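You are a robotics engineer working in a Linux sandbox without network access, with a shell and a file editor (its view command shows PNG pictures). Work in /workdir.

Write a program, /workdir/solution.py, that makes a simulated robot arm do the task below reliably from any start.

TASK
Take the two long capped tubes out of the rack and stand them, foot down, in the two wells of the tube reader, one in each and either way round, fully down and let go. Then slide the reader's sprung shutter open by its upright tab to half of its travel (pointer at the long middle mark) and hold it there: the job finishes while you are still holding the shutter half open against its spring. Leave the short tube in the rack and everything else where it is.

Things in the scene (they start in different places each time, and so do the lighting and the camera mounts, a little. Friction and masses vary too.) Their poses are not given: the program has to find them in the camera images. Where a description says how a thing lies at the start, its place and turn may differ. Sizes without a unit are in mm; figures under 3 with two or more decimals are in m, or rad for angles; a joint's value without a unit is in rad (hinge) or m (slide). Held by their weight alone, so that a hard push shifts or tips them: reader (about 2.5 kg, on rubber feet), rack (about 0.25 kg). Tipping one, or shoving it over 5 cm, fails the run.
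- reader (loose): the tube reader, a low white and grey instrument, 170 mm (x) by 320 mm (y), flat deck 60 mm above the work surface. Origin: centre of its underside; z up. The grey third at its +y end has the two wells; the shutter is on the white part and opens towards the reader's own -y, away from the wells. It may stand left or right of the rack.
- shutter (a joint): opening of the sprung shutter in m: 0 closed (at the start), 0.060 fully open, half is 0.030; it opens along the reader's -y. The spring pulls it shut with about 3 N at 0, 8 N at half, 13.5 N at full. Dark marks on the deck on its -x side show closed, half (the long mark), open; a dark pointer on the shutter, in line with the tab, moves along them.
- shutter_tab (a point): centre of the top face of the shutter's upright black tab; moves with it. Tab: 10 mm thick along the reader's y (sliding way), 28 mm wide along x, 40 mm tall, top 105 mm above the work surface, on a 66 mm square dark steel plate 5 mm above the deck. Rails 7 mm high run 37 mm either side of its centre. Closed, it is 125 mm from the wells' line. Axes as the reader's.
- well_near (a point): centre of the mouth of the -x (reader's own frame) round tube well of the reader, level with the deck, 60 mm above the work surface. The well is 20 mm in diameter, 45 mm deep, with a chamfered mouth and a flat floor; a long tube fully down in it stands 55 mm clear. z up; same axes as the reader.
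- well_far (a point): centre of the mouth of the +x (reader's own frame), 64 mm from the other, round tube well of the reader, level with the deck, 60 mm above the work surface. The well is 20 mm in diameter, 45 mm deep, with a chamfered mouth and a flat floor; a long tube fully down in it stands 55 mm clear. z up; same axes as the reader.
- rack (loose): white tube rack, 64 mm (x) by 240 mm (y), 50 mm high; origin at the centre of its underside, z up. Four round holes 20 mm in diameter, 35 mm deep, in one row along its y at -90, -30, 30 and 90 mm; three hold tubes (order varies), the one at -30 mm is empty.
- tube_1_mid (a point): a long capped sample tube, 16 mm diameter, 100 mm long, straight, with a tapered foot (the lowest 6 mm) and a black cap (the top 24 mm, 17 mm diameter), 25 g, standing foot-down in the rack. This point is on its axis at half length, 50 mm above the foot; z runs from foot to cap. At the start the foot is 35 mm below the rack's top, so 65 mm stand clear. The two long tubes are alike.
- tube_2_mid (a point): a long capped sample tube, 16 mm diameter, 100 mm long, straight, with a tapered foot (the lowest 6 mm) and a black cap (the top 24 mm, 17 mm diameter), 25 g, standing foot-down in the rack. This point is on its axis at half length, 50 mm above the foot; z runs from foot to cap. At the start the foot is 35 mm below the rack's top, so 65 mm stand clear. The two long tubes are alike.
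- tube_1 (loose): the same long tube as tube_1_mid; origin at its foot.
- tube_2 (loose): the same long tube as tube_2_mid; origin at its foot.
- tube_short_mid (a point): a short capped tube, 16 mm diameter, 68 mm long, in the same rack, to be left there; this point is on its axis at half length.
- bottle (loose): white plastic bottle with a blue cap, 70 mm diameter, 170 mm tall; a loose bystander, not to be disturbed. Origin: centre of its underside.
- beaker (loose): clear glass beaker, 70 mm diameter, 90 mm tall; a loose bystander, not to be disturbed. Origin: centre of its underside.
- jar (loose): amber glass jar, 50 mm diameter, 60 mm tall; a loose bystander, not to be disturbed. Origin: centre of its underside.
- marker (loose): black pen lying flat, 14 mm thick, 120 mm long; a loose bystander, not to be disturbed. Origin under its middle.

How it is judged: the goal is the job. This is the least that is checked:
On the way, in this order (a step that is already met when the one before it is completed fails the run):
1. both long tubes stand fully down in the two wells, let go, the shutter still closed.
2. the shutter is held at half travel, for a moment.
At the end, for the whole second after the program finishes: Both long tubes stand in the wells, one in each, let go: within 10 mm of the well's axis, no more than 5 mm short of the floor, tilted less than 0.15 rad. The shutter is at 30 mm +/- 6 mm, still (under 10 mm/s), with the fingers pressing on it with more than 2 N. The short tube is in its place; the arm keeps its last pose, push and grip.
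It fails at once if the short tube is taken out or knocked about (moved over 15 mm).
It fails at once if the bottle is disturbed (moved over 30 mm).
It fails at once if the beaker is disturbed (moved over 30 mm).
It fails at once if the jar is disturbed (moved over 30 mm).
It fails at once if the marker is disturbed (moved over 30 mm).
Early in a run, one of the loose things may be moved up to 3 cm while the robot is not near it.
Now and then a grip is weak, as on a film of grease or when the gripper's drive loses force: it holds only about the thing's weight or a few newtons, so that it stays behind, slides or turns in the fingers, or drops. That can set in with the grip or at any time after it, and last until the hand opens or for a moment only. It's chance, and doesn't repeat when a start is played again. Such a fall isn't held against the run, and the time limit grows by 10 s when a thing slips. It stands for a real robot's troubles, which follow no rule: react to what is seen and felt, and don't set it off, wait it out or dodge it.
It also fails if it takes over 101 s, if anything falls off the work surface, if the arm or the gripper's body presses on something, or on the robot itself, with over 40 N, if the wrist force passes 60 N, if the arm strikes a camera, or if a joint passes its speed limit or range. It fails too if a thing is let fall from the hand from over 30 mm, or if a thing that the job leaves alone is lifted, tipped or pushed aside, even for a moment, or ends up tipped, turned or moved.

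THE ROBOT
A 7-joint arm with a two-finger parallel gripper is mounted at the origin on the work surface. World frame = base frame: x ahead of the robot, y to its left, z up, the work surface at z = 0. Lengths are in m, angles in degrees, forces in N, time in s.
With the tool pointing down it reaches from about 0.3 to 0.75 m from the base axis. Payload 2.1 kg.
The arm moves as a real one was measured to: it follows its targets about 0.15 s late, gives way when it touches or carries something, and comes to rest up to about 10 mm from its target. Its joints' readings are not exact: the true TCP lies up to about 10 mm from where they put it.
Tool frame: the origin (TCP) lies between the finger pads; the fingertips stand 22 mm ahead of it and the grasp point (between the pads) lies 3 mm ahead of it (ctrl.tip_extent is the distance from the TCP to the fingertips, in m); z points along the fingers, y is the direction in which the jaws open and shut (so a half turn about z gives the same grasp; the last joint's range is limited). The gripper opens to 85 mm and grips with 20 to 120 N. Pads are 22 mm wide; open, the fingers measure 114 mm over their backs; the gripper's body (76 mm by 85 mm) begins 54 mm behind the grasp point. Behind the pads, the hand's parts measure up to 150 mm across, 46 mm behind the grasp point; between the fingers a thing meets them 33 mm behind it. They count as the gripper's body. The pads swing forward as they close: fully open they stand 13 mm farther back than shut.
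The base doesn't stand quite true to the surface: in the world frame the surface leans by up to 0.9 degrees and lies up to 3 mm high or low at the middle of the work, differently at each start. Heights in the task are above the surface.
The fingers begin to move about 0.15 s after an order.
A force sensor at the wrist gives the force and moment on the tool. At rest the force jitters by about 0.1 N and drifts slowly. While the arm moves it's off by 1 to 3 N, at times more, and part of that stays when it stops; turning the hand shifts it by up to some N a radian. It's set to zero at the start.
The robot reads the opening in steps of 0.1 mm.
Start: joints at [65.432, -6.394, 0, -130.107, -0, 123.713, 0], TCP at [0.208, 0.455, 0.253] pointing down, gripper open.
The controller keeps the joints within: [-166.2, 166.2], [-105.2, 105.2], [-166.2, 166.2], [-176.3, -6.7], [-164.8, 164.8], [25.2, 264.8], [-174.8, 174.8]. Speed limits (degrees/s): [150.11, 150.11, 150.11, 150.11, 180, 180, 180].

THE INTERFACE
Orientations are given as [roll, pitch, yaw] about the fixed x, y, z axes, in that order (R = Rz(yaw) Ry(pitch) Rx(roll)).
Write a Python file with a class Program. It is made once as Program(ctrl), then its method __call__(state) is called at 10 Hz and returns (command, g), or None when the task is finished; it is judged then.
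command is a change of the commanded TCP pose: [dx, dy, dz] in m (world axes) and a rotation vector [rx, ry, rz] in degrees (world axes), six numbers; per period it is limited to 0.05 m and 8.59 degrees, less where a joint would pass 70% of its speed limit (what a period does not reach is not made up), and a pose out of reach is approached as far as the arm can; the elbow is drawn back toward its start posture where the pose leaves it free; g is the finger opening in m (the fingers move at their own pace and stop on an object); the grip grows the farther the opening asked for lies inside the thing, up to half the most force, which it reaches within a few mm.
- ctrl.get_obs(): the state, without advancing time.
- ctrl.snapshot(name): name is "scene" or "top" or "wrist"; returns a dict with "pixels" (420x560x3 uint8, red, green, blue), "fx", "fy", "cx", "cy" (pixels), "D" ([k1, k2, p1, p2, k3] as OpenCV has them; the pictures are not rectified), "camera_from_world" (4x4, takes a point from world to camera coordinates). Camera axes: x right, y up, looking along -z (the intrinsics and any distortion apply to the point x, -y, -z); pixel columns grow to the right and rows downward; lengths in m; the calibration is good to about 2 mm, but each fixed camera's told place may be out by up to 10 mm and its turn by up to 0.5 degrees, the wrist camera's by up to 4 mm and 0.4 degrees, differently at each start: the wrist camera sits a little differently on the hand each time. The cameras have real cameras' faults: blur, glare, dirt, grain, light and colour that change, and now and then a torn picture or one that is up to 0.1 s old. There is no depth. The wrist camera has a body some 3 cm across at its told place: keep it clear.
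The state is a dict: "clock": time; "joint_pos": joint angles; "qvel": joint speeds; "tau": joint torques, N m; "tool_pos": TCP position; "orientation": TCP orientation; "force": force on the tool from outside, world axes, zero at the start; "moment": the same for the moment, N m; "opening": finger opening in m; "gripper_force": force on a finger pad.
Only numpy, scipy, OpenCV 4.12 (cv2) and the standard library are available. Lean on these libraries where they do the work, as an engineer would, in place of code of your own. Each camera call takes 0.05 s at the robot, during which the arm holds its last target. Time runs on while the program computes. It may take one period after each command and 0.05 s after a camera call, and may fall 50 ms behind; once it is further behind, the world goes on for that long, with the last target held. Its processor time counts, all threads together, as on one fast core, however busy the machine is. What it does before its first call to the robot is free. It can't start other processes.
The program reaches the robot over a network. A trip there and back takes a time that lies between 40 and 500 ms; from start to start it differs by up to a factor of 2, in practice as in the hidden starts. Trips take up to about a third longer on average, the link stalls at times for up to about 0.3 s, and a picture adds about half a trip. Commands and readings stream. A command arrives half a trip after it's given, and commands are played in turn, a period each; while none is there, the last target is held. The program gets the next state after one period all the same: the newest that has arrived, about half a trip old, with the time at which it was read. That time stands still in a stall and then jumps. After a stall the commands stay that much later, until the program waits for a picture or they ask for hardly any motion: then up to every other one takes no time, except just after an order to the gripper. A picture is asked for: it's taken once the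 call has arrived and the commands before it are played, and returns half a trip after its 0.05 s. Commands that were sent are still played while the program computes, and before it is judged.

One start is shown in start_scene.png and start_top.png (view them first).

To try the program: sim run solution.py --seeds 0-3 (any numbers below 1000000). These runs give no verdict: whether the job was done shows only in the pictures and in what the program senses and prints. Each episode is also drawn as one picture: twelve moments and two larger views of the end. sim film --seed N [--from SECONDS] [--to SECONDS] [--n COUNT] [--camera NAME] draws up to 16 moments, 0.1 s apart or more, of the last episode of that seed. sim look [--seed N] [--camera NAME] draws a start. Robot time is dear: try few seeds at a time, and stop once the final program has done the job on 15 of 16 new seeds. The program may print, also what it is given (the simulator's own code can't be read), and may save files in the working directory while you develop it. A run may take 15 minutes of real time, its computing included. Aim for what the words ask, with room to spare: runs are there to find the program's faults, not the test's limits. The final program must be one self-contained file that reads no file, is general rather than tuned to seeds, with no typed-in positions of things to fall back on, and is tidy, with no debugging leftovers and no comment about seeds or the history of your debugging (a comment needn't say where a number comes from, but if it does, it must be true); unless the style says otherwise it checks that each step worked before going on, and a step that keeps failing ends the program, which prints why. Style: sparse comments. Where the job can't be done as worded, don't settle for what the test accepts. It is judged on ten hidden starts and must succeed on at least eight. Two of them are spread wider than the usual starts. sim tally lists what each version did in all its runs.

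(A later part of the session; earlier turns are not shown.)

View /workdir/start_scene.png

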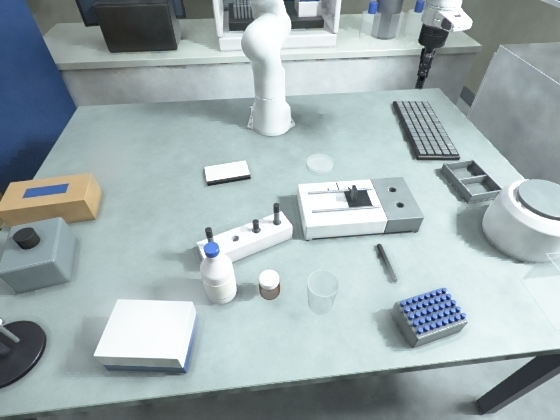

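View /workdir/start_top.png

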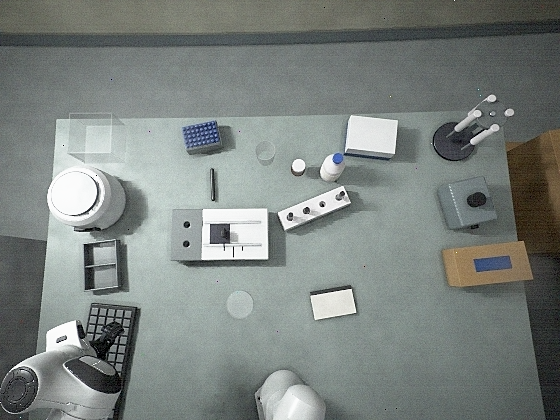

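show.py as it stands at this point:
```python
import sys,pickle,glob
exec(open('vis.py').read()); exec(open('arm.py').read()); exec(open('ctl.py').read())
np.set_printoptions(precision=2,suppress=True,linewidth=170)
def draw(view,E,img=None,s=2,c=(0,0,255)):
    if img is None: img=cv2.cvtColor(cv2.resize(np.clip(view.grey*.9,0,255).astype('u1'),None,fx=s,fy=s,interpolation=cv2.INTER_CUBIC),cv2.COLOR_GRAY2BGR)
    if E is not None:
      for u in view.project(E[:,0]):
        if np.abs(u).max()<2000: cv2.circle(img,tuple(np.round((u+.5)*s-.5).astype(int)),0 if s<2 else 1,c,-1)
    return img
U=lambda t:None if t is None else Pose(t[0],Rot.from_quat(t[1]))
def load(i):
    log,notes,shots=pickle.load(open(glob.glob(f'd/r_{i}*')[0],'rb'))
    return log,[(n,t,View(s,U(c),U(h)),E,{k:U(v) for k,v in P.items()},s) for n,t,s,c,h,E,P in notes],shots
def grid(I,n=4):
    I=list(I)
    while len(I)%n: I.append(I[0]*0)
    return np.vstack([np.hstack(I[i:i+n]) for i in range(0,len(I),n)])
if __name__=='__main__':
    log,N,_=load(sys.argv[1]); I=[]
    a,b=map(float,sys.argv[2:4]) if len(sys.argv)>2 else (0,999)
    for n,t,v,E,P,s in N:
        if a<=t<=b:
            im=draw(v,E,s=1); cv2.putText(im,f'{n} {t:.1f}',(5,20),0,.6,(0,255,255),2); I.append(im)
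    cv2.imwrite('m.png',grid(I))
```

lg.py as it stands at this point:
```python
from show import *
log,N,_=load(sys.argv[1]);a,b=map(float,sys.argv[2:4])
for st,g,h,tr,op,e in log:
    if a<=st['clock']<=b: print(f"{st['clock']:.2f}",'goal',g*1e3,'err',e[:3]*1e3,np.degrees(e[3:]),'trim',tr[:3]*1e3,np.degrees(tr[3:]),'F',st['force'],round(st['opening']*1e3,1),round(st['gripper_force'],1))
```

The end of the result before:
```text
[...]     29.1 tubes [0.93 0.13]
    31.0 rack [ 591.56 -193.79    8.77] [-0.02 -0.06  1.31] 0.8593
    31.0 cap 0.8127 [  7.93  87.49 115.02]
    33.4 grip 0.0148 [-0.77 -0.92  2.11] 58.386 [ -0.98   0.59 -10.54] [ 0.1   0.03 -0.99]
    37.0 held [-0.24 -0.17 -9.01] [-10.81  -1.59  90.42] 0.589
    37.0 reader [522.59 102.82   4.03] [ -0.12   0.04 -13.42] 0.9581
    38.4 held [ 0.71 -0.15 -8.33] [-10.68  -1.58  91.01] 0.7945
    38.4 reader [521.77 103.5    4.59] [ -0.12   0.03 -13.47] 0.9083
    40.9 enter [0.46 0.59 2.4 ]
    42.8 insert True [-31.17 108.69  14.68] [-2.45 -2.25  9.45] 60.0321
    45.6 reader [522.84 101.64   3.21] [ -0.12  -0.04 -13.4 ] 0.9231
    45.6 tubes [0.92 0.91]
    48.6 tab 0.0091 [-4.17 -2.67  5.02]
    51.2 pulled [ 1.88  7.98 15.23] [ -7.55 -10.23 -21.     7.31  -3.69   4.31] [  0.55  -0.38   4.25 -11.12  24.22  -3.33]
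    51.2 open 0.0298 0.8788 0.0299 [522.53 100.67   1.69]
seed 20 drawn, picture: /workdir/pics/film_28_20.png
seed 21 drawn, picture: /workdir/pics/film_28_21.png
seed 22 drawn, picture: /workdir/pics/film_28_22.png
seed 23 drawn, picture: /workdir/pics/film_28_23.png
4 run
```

```bash
cd /workdir; python3 - <<'E'
from show import *
I=[]
for i,n0 in (('220563.84',6),('220564.13',6),('220563.79',8)):
    log,N,_=load(i)
    for n,t,v,E,P,s in [x for x in N if x[0]=='fallen'][:n0]:
        im=draw(v,E,s=1);im[v.mask==0,0]=160;cv2.putText(im,f'{i} {t:.1f}',(5,20),0,.6,(0,255,255),2);I.append(im)
cv2.imwrite('m.png',grid(I,4))
E
python3 lg.py 220563.84 32.5 36 | cut -c1-170;python3 lg.py 220563.79 43.5 47 | cut -c1-170
```

View /workdir/m.png

View /workdir/pics/film_28_22.png

```text
32.52 goal [ 363.38 -156.19  139.36] err [ 3.44 -1.73 -1.45] [-1.16 -0.23 -0.  ] trim [ 0. -0.  0.] [ 0. -0.  0.] F [-0.56 -1.25 -0.77] 30.0 0.0
33.12 goal [ 373.47 -156.49  134.89] err [13.5  -1.78 -6.05] [-0.97 -0.26  0.04] trim [ 0. -0.  0.] [ 0. -0.  0.] F [-0.61 -1.23 -0.93] 30.0 0.0
33.22 goal [ 386.58 -156.89  129.08] err [ 26.66  -2.18 -11.73] [-0.96 -0.28  0.06] trim [ 0. -0.  0.] [ 0. -0.  0.] F [-0.72 -1.4  -0.73] 30.0 0.0
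33.30 goal [ 399.7  -157.28  123.27] err [ 39.85  -3.   -16.46] [-0.89 -0.42  0.06] trim [ 0. -0.  0.] [ 0. -0.  0.] F [-1.15 -0.95 -0.57] 30.0 0.0
33.40 goal [ 409.78 -157.59  118.8 ] err [ 46.14  -3.07 -19.34] [-0.44 -0.37 -0.3 ] trim [ 0. -0.  0.] [ 0. -0.  0.] F [-1.39 -1.14 -0.52] 30.0 0.0
33.51 goal [ 413.82 -157.71  117.01] err [ 39.31  -1.9  -18.59] [ 0.01 -0.06 -0.81] trim [ 0. -0.  0.] [ 0. -0.  0.] F [-1.55 -1.13 -1.56] 30.0 0.0
33.62 goal [ 413.82 -157.71  117.01] err [ 24.6   -1.7  -14.28] [ 0.04  0.16 -1.15] trim [ 0. -0.  0.] [ 0. -0.  0.] F [-1.09 -1.55 -0.86] 30.0 0.0
33.72 goal [ 413.82 -157.71  117.01] err [12.   -2.82 -8.96] [-0.14  0.08 -1.3 ] trim [ 0. -0.  0.] [ 0. -0.  0.] F [-0.   -1.89 -0.86] 30.0 0.0
33.82 goal [ 413.82 -157.71  117.01] err [ 2.29 -2.87 -4.52] [-0.62 -0.21 -1.02] trim [ 0. -0.  0.] [ 0. -0.  0.] F [ 0.32 -1.85 -0.32] 30.0 0.0
33.90 goal [ 413.82 -157.71  117.01] err [-2.3  -1.75 -2.53] [-0.81 -0.39 -0.76] trim [ 0. -0.  0.] [ 0. -0.  0.] F [ 0.11 -1.97 -0.89] 30.0 0.0
34.01 goal [ 413.82 -157.71  117.01] err [-3.13 -0.9  -1.23] [-0.98 -0.54 -0.49] trim [ 0. -0.  0.] [ 0. -0.  0.] F [-0.52 -1.8  -0.71] 30.0 0.0
34.11 goal [ 413.82 -157.71  114.01] err [-2.8  -0.53 -3.66] [-1.1  -0.59 -0.33] trim [-0.56 -0.11  0.  ] [-0.22 -0.12 -0.07] F [-0.4  -1.51 -0.92] 30.0 0.0
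34.11 goal [ 413.82 -157.71  111.01] err [-2.8  -0.53 -6.66] [-1.1  -0.59 -0.33] trim [-0.56 -0.11  0.  ] [-0.22 -0.12 -0.07] F [-0.4  -1.51 -0.92] 30.0 0.0
34.11 goal [ 413.82 -157.71  108.01] err [-2.8  -0.53 -9.66] [-1.1  -0.59 -0.33] trim [-0.56 -0.11  0.  ] [-0.22 -0.12 -0.07] F [-0.4  -1.51 -0.92] 30.0 0.0
34.40 goal [ 413.82 -157.71  105.01] err [ -3.56   0.15 -12.93] [-1.25 -0.42 -0.1 ] trim [-1.27 -0.07  0.  ] [-0.47 -0.2  -0.09] F [-0.73 -1.16 -0.83] 30.0 0.0
34.51 goal [ 413.82 -157.71  102.01] err [ -3.6    1.12 -16.01] [-1.05 -0.34 -0.05] trim [-1.99  0.15  0.  ] [-0.68 -0.27 -0.1 ] F [ 0.03 -1.13 -0.97] 30.0 0.0
34.62 goal [ 413.82 -157.71   99.01] err [ -2.02   5.45 -18.  ] [ 0.06 -0.11  0.28] trim [-2.4   1.24  0.  ] [-0.67 -0.29 -0.04] F [-0.83 -1.99 -0.07] 30.0 0.0
34.70 goal [ 413.82 -157.71   96.01] err [ -0.48   5.9  -18.49] [ 0.41 -0.09  0.3 ] trim [-2.49  2.42  0.  ] [-0.59 -0.31  0.02] F [-0.69 -1.15 -0.04] 30.0 0.0
34.81 goal [ 413.82 -157.71   93.01] err [  0.23   5.56 -18.23] [ 0.57 -0.06  0.23] trim [-2.45  3.53  0.  ] [-0.47 -0.32  0.06] F [-0.35 -1.35 -0.59] 30.0 0.0
34.92 goal [ 413.82 -157.71   90.01] err [  0.45   5.72 -18.16] [0.78 0.   0.23] trim [-2.36  4.67  0.  ] [-0.32 -0.32  0.11] F [-0.83 -1.52 -0.45] 30.0 0.0
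35.02 goal [ 413.82 -157.71   87.01] err [  0.95   5.45 -18.07] [0.92 0.05 0.23] trim [-2.17  5.76  0.  ] [-0.13 -0.31  0.15] F [-0.36 -1.46 -0.61] 30.0 0.0
35.11 goal [ 413.82 -157.71   84.01] err [  1.4    4.48 -18.2 ] [0.93 0.08 0.18] trim [-1.89  6.66  0.  ] [ 0.05 -0.3   0.19] F [-1.   -1.34 -0.05] 30.0 0.0
35.21 goal [ 413.82 -157.71   81.01] err [  1.59   3.15 -18.23] [0.84 0.13 0.12] trim [-1.57  7.29  0.  ] [ 0.22 -0.27  0.21] F [-0.85 -2.09 -0.71] 30.0 0.0
35.30 goal [ 413.82 -157.71   78.01] err [  1.66   1.84 -18.55] [0.74 0.17 0.05] trim [-1.24  7.66  0.  ] [ 0.37 -0.24  0.22] F [-0.49 -1.26 -0.3 ] 30.0 0.0
35.30 goal [ 413.82 -157.71   75.01] err [  1.66   1.84 -21.55] [0.74 0.17 0.05] trim [-1.24  7.66  0.  ] [ 0.37 -0.24  0.22] F [-0.49 -1.26 -0.3 ] 30.0 0.0
35.50 goal [ 413.82 -157.71   72.21] err [  2.07  -1.34 -18.33] [ 0.43  0.17 -0.13] trim [-0.82  7.39  0.  ] [ 0.46 -0.2   0.2 ] F [-0.5  -1.09 -0.31] 30.0 0.0
35.62 goal [ 413.82 -157.71   72.21] err [  2.4   -3.16 -14.91] [ 0.25  0.17 -0.26] trim [-0.34  6.76  0.  ] [ 0.5  -0.17  0.15] F [-0.49 -0.83 -0.96] 30.0 0.0
35.71 goal [ 413.82 -157.71   72.21] err [  2.64  -4.34 -12.3 ] [ 0.1   0.16 -0.33] trim [0.18 5.89 0.  ] [ 0.53 -0.14  0.08] F [-0.22 -1.07 -0.74] 30.0 0.0
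35.81 goal [ 413.82 -157.71   83.17] err [ 2.39 -4.56  0.  ] [ 0.13  0.31 -0.27] trim [0.18 5.89 0.  ] [ 0.53 -0.14  0.08] F [-7.41  0.39  7.7 ] 30.0 4.1
35.90 goal [ 413.82 -157.71   87.18] err [ 2.41 -4.59  4.19] [ 0.22  0.49 -0.16] trim [0.18 5.78 0.  ] [ 0.52 -0.13  0.08] F [-8.58  0.73 10.1 ] 30.0 5.3
43.57 goal [595.75 -61.87 179.85] err [ 1.85  2.96 -7.11] [ 0.96 -0.71  0.7 ] trim [ 0. -0.  0.] [-0. -0. -0.] F [-0.11  0.4   0.32] 85.0 0.0
44.12 goal [593.85 -62.2  170.68] err [  0.41   2.58 -15.57] [ 0.96 -0.73  0.74] trim [ 0. -0.  0.] [-0. -0. -0.] F [-0.08  0.36  0.26] 85.0 0.0
44.24 goal [591.24 -62.65 158.14] err [ -2.19   2.12 -28.11] [ 0.96 -0.73  0.87] trim [ 0. -0.  0.] [-0. -0. -0.] F [-0.14  0.3   0.21] 85.0 0.0
44.33 goal [588.41 -63.13 144.48] err [ -4.67   1.59 -41.22] [ 0.96 -0.75  1.  ] trim [ 0. -0.  0.] [-0. -0. -0.] F [-0.02 -0.01  0.66] 85.0 0.0
44.45 goal [585.8  -63.58 131.94] err [ -5.06   0.84 -48.79] [ 0.94 -0.88  1.1 ] trim [ 0. -0.  0.] [-0. -0. -0.] F [-0.4   0.41  0.71] 70.5 0.0
44.54 goal [583.9  -63.91 122.77] err [ -4.67   0.15 -48.65] [ 0.9  -1.03  1.13] trim [ 0. -0.  0.] [-0. -0. -0.] F [-0.19  0.47  1.31] 57.3 0.0
44.63 goal [583.16 -64.04 119.22] err [ -2.9    0.01 -39.2 ] [ 0.86 -1.17  1.09] trim [ 0. -0.  0.] [-0. -0. -0.] F [-0.62  0.51 -0.54] 43.4 0.0
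44.74 goal [583.16 -64.04 119.22] err [  0.04   0.87 -22.57] [ 0.84 -1.28  1.01] trim [ 0. -0.  0.] [-0. -0. -0.] F [ 1.21 -0.21  0.12] 30.1 0.0
44.79 goal [583.16 -64.04 119.22] err [  1.24   1.37 -15.48] [ 0.84 -1.3   0.97] trim [ 0. -0.  0.] [-0. -0. -0.] F [-0.21 -0.23 -0.16] 30.0 0.0
44.95 goal [583.16 -64.04 119.22] err [3.61 2.17 0.08] [ 0.84 -1.22  0.82] trim [ 0. -0.  0.] [-0. -0. -0.] F [-0.23  0.34 -0.35] 30.0 0.0
45.03 goal [583.16 -64.04 116.22] err [ 3.7   2.12 -0.35] [ 0.84 -1.11  0.75] trim [0.74 0.42 0.  ] [ 0.17 -0.22  0.15] F [-0.53  0.47 -0.38] 30.0 0.0
45.13 goal [583.16 -64.04 113.22] err [ 3.07  2.17 -3.44] [ 0.85 -0.95  0.69] trim [1.35 0.86 0.  ] [ 0.34 -0.41  0.29] F [-0.14  0.44  0.37] 30.0 0.0
45.24 goal [583.16 -64.04 110.22] err [ 2.82  2.19 -6.52] [ 0.86 -0.9   0.64] trim [1.92 1.3  0.  ] [ 0.51 -0.59  0.42] F [-0.22  0.2   0.56] 30.0 0.0
45.34 goal [583.16 -64.04 107.22] err [ 2.76  2.19 -9.54] [ 0.86 -0.89  0.59] trim [2.47 1.74 0.  ] [ 0.68 -0.77  0.54] F [-0.26  0.52  0.49] 30.0 0.0
45.44 goal [583.16 -64.04 104.22] err [  2.55   2.2  -12.3 ] [ 0.86 -0.78  0.51] trim [2.98 2.17 0.  ] [ 0.85 -0.93  0.64] F [-0.15 -0.1   0.59] 30.0 0.0
45.52 goal [583.16 -64.04 101.22] err [  2.81   2.13 -14.25] [ 0.87 -0.65  0.42] trim [3.54 2.6  0.  ] [ 1.03 -1.06  0.72] F [-0.37  0.09  0.27] 30.0 0.0
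45.52 goal [583.16 -64.04  98.22] err [  2.81   2.13 -17.25] [ 0.87 -0.65  0.42] trim [3.54 2.6  0.  ] [ 1.03 -1.06  0.72] F [-0.37  0.09  0.27] 30.0 0.0
45.52 goal [583.16 -64.04  95.22] err [  2.81   2.13 -20.25] [ 0.87 -0.65  0.42] trim [3.54 2.6  0.  ] [ 1.03 -1.06  0.72] F [-0.37  0.09  0.27] 30.0 0.0
45.81 goal [583.16 -64.04  92.22] err [  2.65   1.95 -14.84] [ 0.88 -0.22  0.15] trim [4.07 2.99 0.  ] [ 1.2  -1.1   0.75] F [-0.41  0.5   0.04] 30.0 0.0
45.94 goal [583.16 -64.04  89.22] err [  2.03   1.96 -14.82] [ 0.88 -0.11  0.09] trim [4.48 3.38 0.  ] [ 1.38 -1.12  0.77] F [-0.22  0.25  0.38] 30.0 0.0
46.05 goal [583.16 -64.04  86.22] err [  1.53   1.99 -16.95] [ 0.89 -0.    0.05] trim [4.78 3.78 0.  ] [ 1.56 -1.12  0.78] F [-0.36  0.19  0.3 ] 30.0 0.0
46.14 goal [583.16 -64.04  83.22] err [  1.42   1.97 -18.33] [0.89 0.04 0.04] trim [5.07 4.17 0.  ] [ 1.72 -1.11  0.79] F [-0.26  0.66  0.74] 30.0 0.0
46.25 goal [583.16 -64.04  80.22] err [  1.63   1.9  -17.98] [0.88 0.03 0.04] trim [5.39 4.55 0.  ] [ 1.72 -1.11  0.8 ] F [-0.16  0.48  0.71] 30.0 0.0
46.33 goal [583.16 -64.04  77.22] err [  1.59   1.86 -18.04] [0.87 0.03 0.03] trim [5.71 4.93 0.  ] [ 1.72 -1.1   0.8 ] F [-0.29  0.47  0.13] 30.0 0.0
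46.44 goal [583.16 -64.04  74.42] err [  1.35   1.83 -17.21] [0.86 0.05 0.02] trim [5.98 5.29 0.  ] [ 1.72 -1.09  0.81] F [-0.33 -0.08  0.72] 30.0 0.0
46.55 goal [583.16 -64.04  74.42] err [  1.2    1.72 -13.92] [0.82 0.06 0.06] trim [6.22 5.64 0.  ] [ 1.72 -1.08  0.82] F [-0.18  0.11  0.34] 30.0 0.0
46.64 goal [583.16 -64.04  74.42] err [  1.12   1.48 -11.3 ] [0.73 0.07 0.16] trim [6.44 5.93 0.  ] [ 1.72 -1.07  0.85] F [0.08 0.33 0.04] 30.0 0.0
46.75 goal [583.16 -64.04  74.42] err [ 1.04  1.26 -8.22] [0.66 0.08 0.25] trim [6.65 6.18 0.  ] [ 1.72 -1.05  0.9 ] F [-0.03  0.19  0.72] 30.0 0.0
46.83 goal [583.16 -64.04  82.26] err [0.92 1.2  0.  ] [0.63 0.1  0.27] trim [6.65 6.18 0.  ] [ 1.72 -1.05  0.9 ] F [-5.23 -0.47  9.82] 30.0 5.0
46.91 goal [583.16 -64.04  86.29] err [0.97 1.19 4.08] [0.63 0.09 0.28] trim [6.53 6.07 0.  ] [ 1.69 -1.03  0.88] F [-4.78 -0.71  9.47] 30.0 4.6
```

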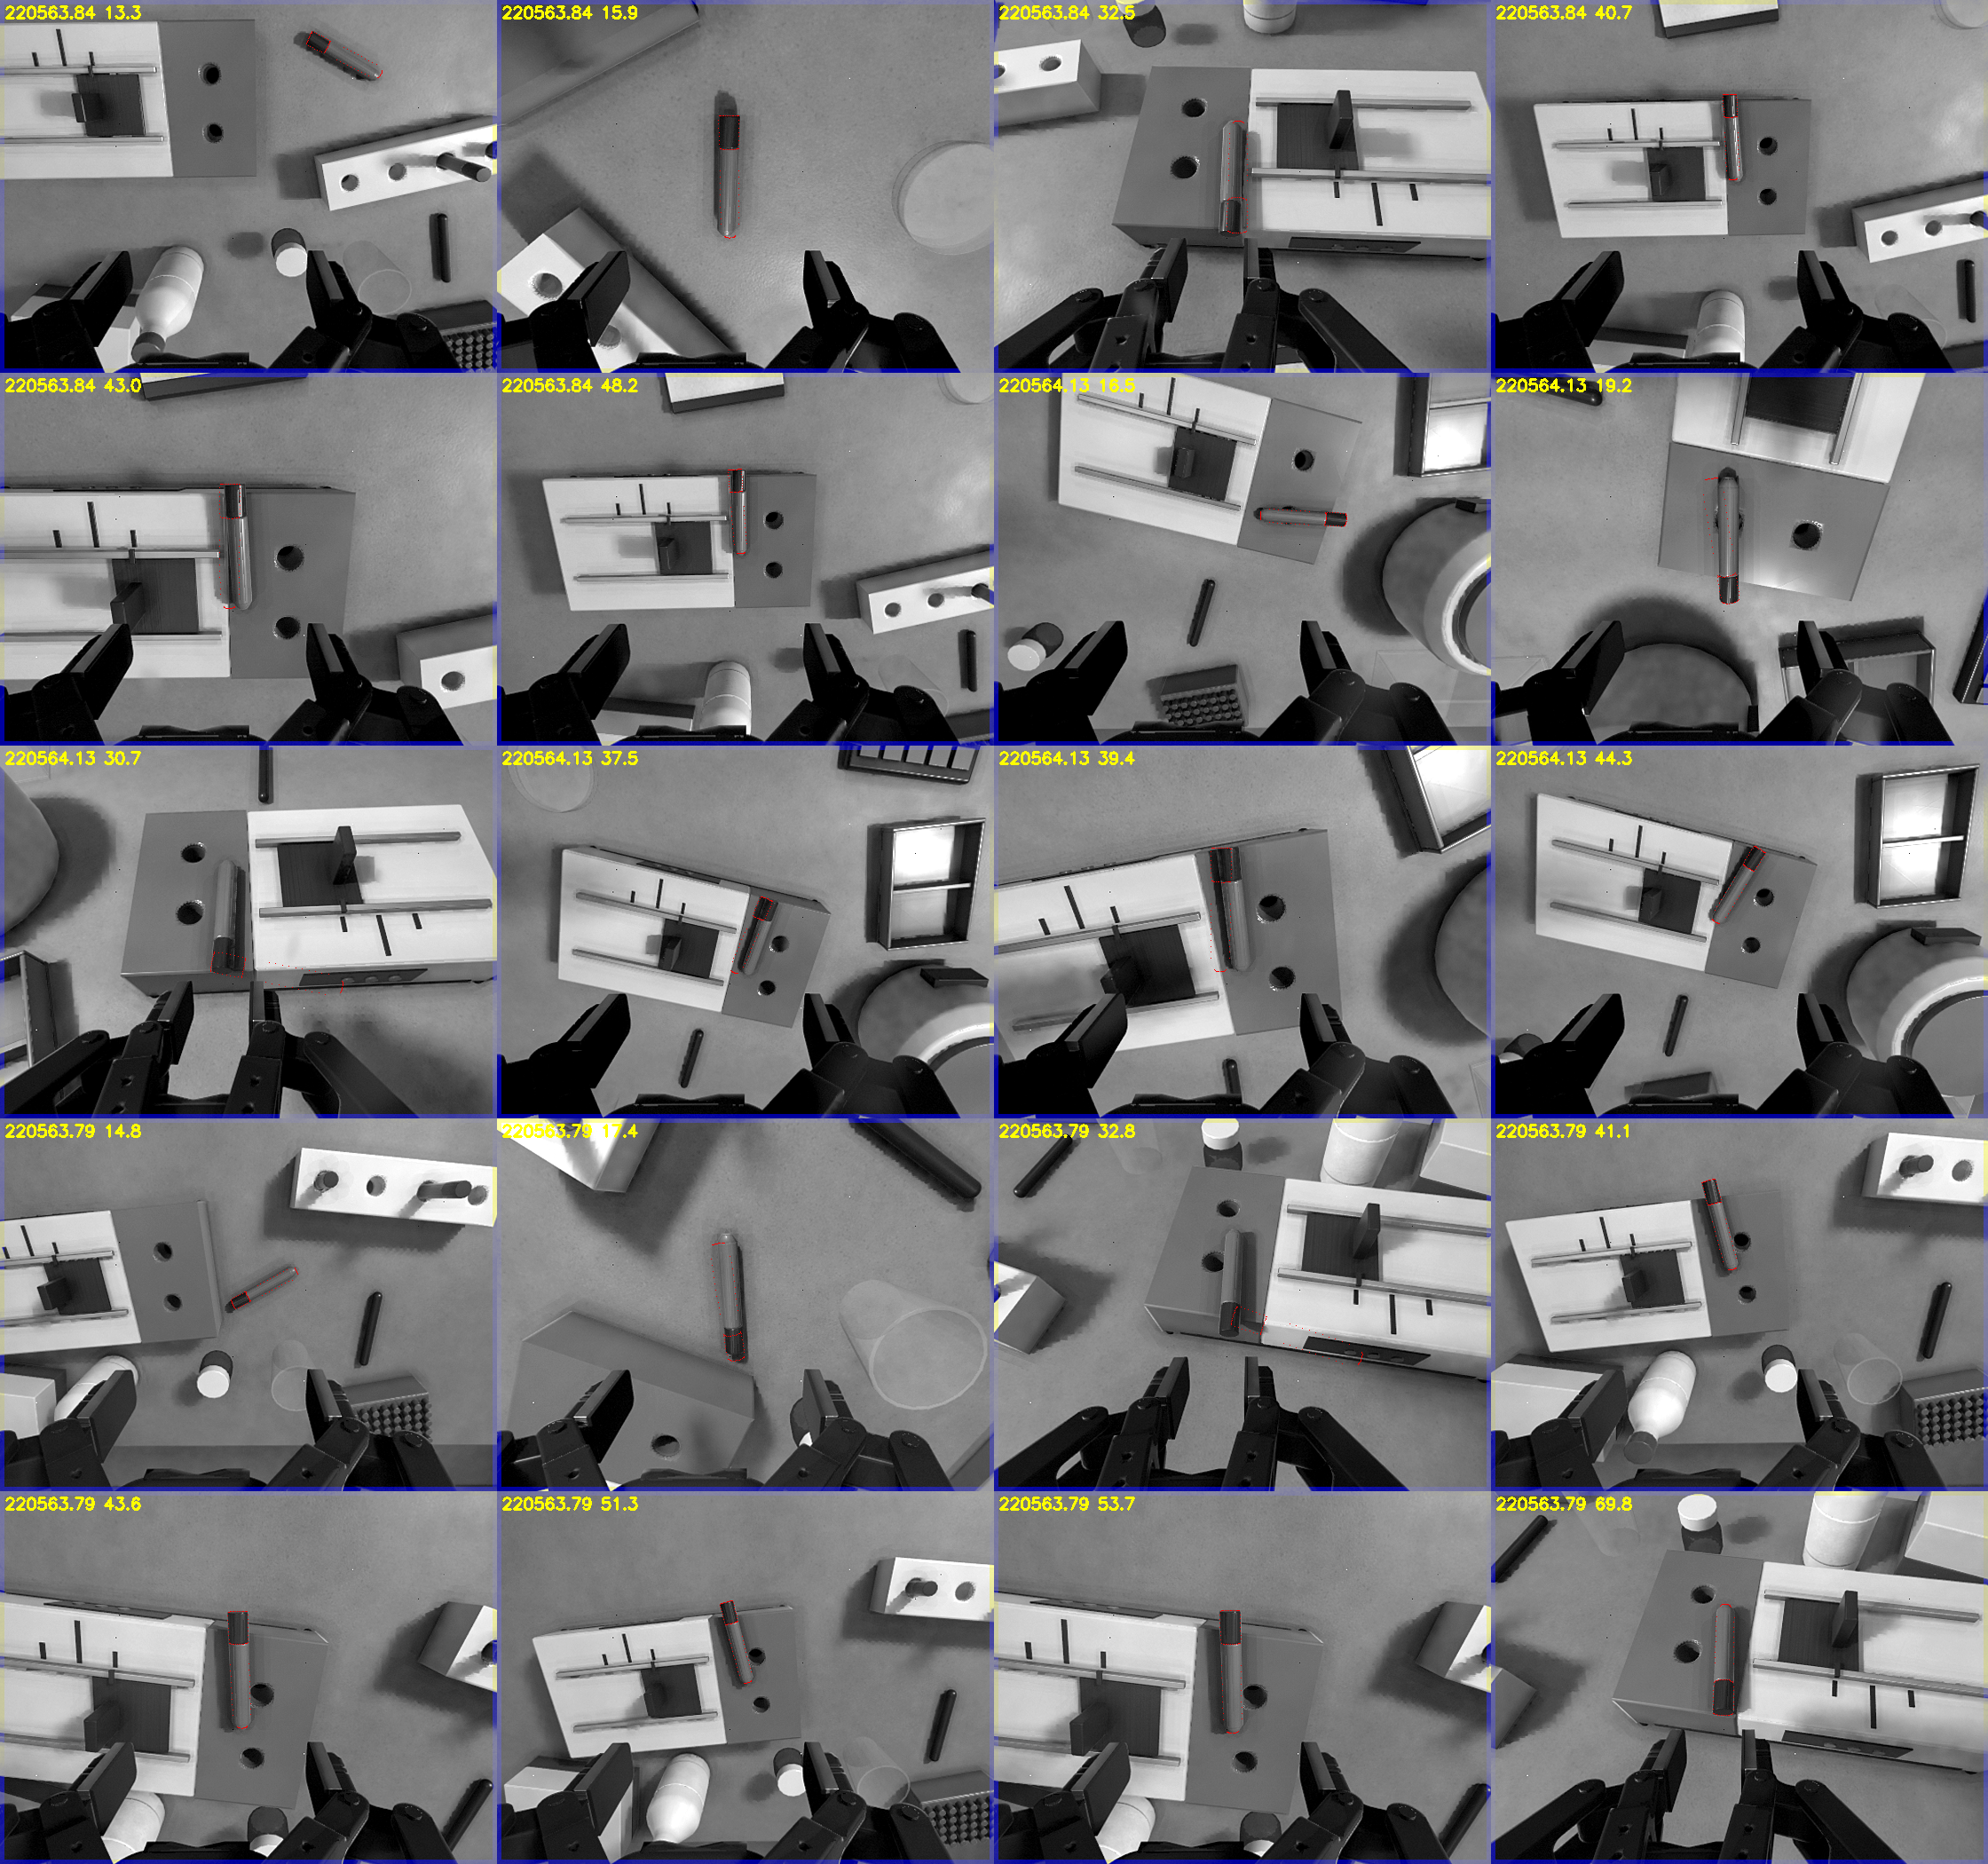

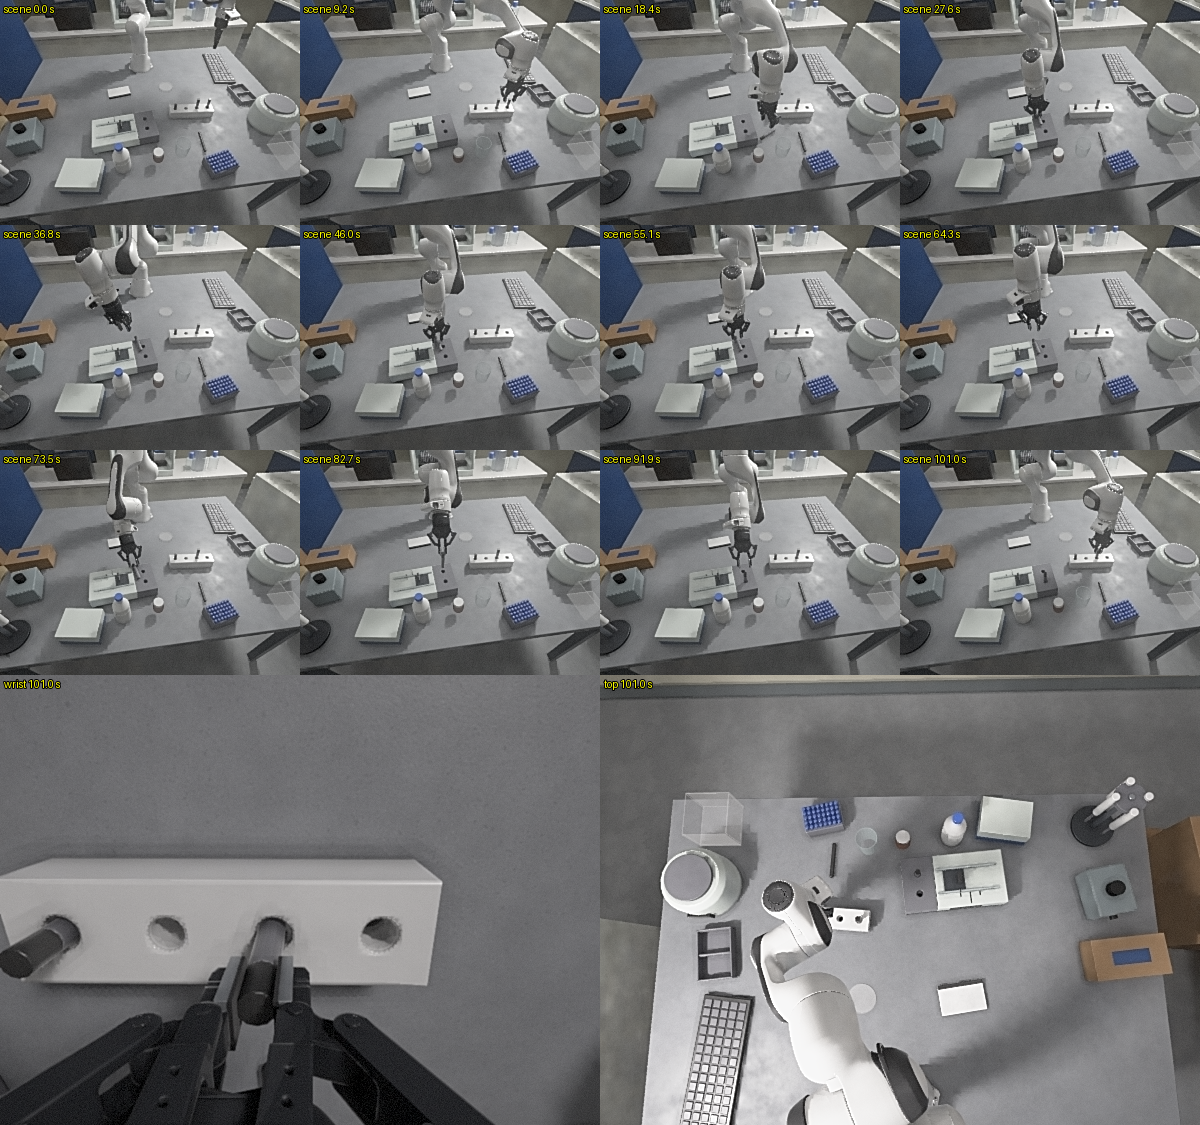

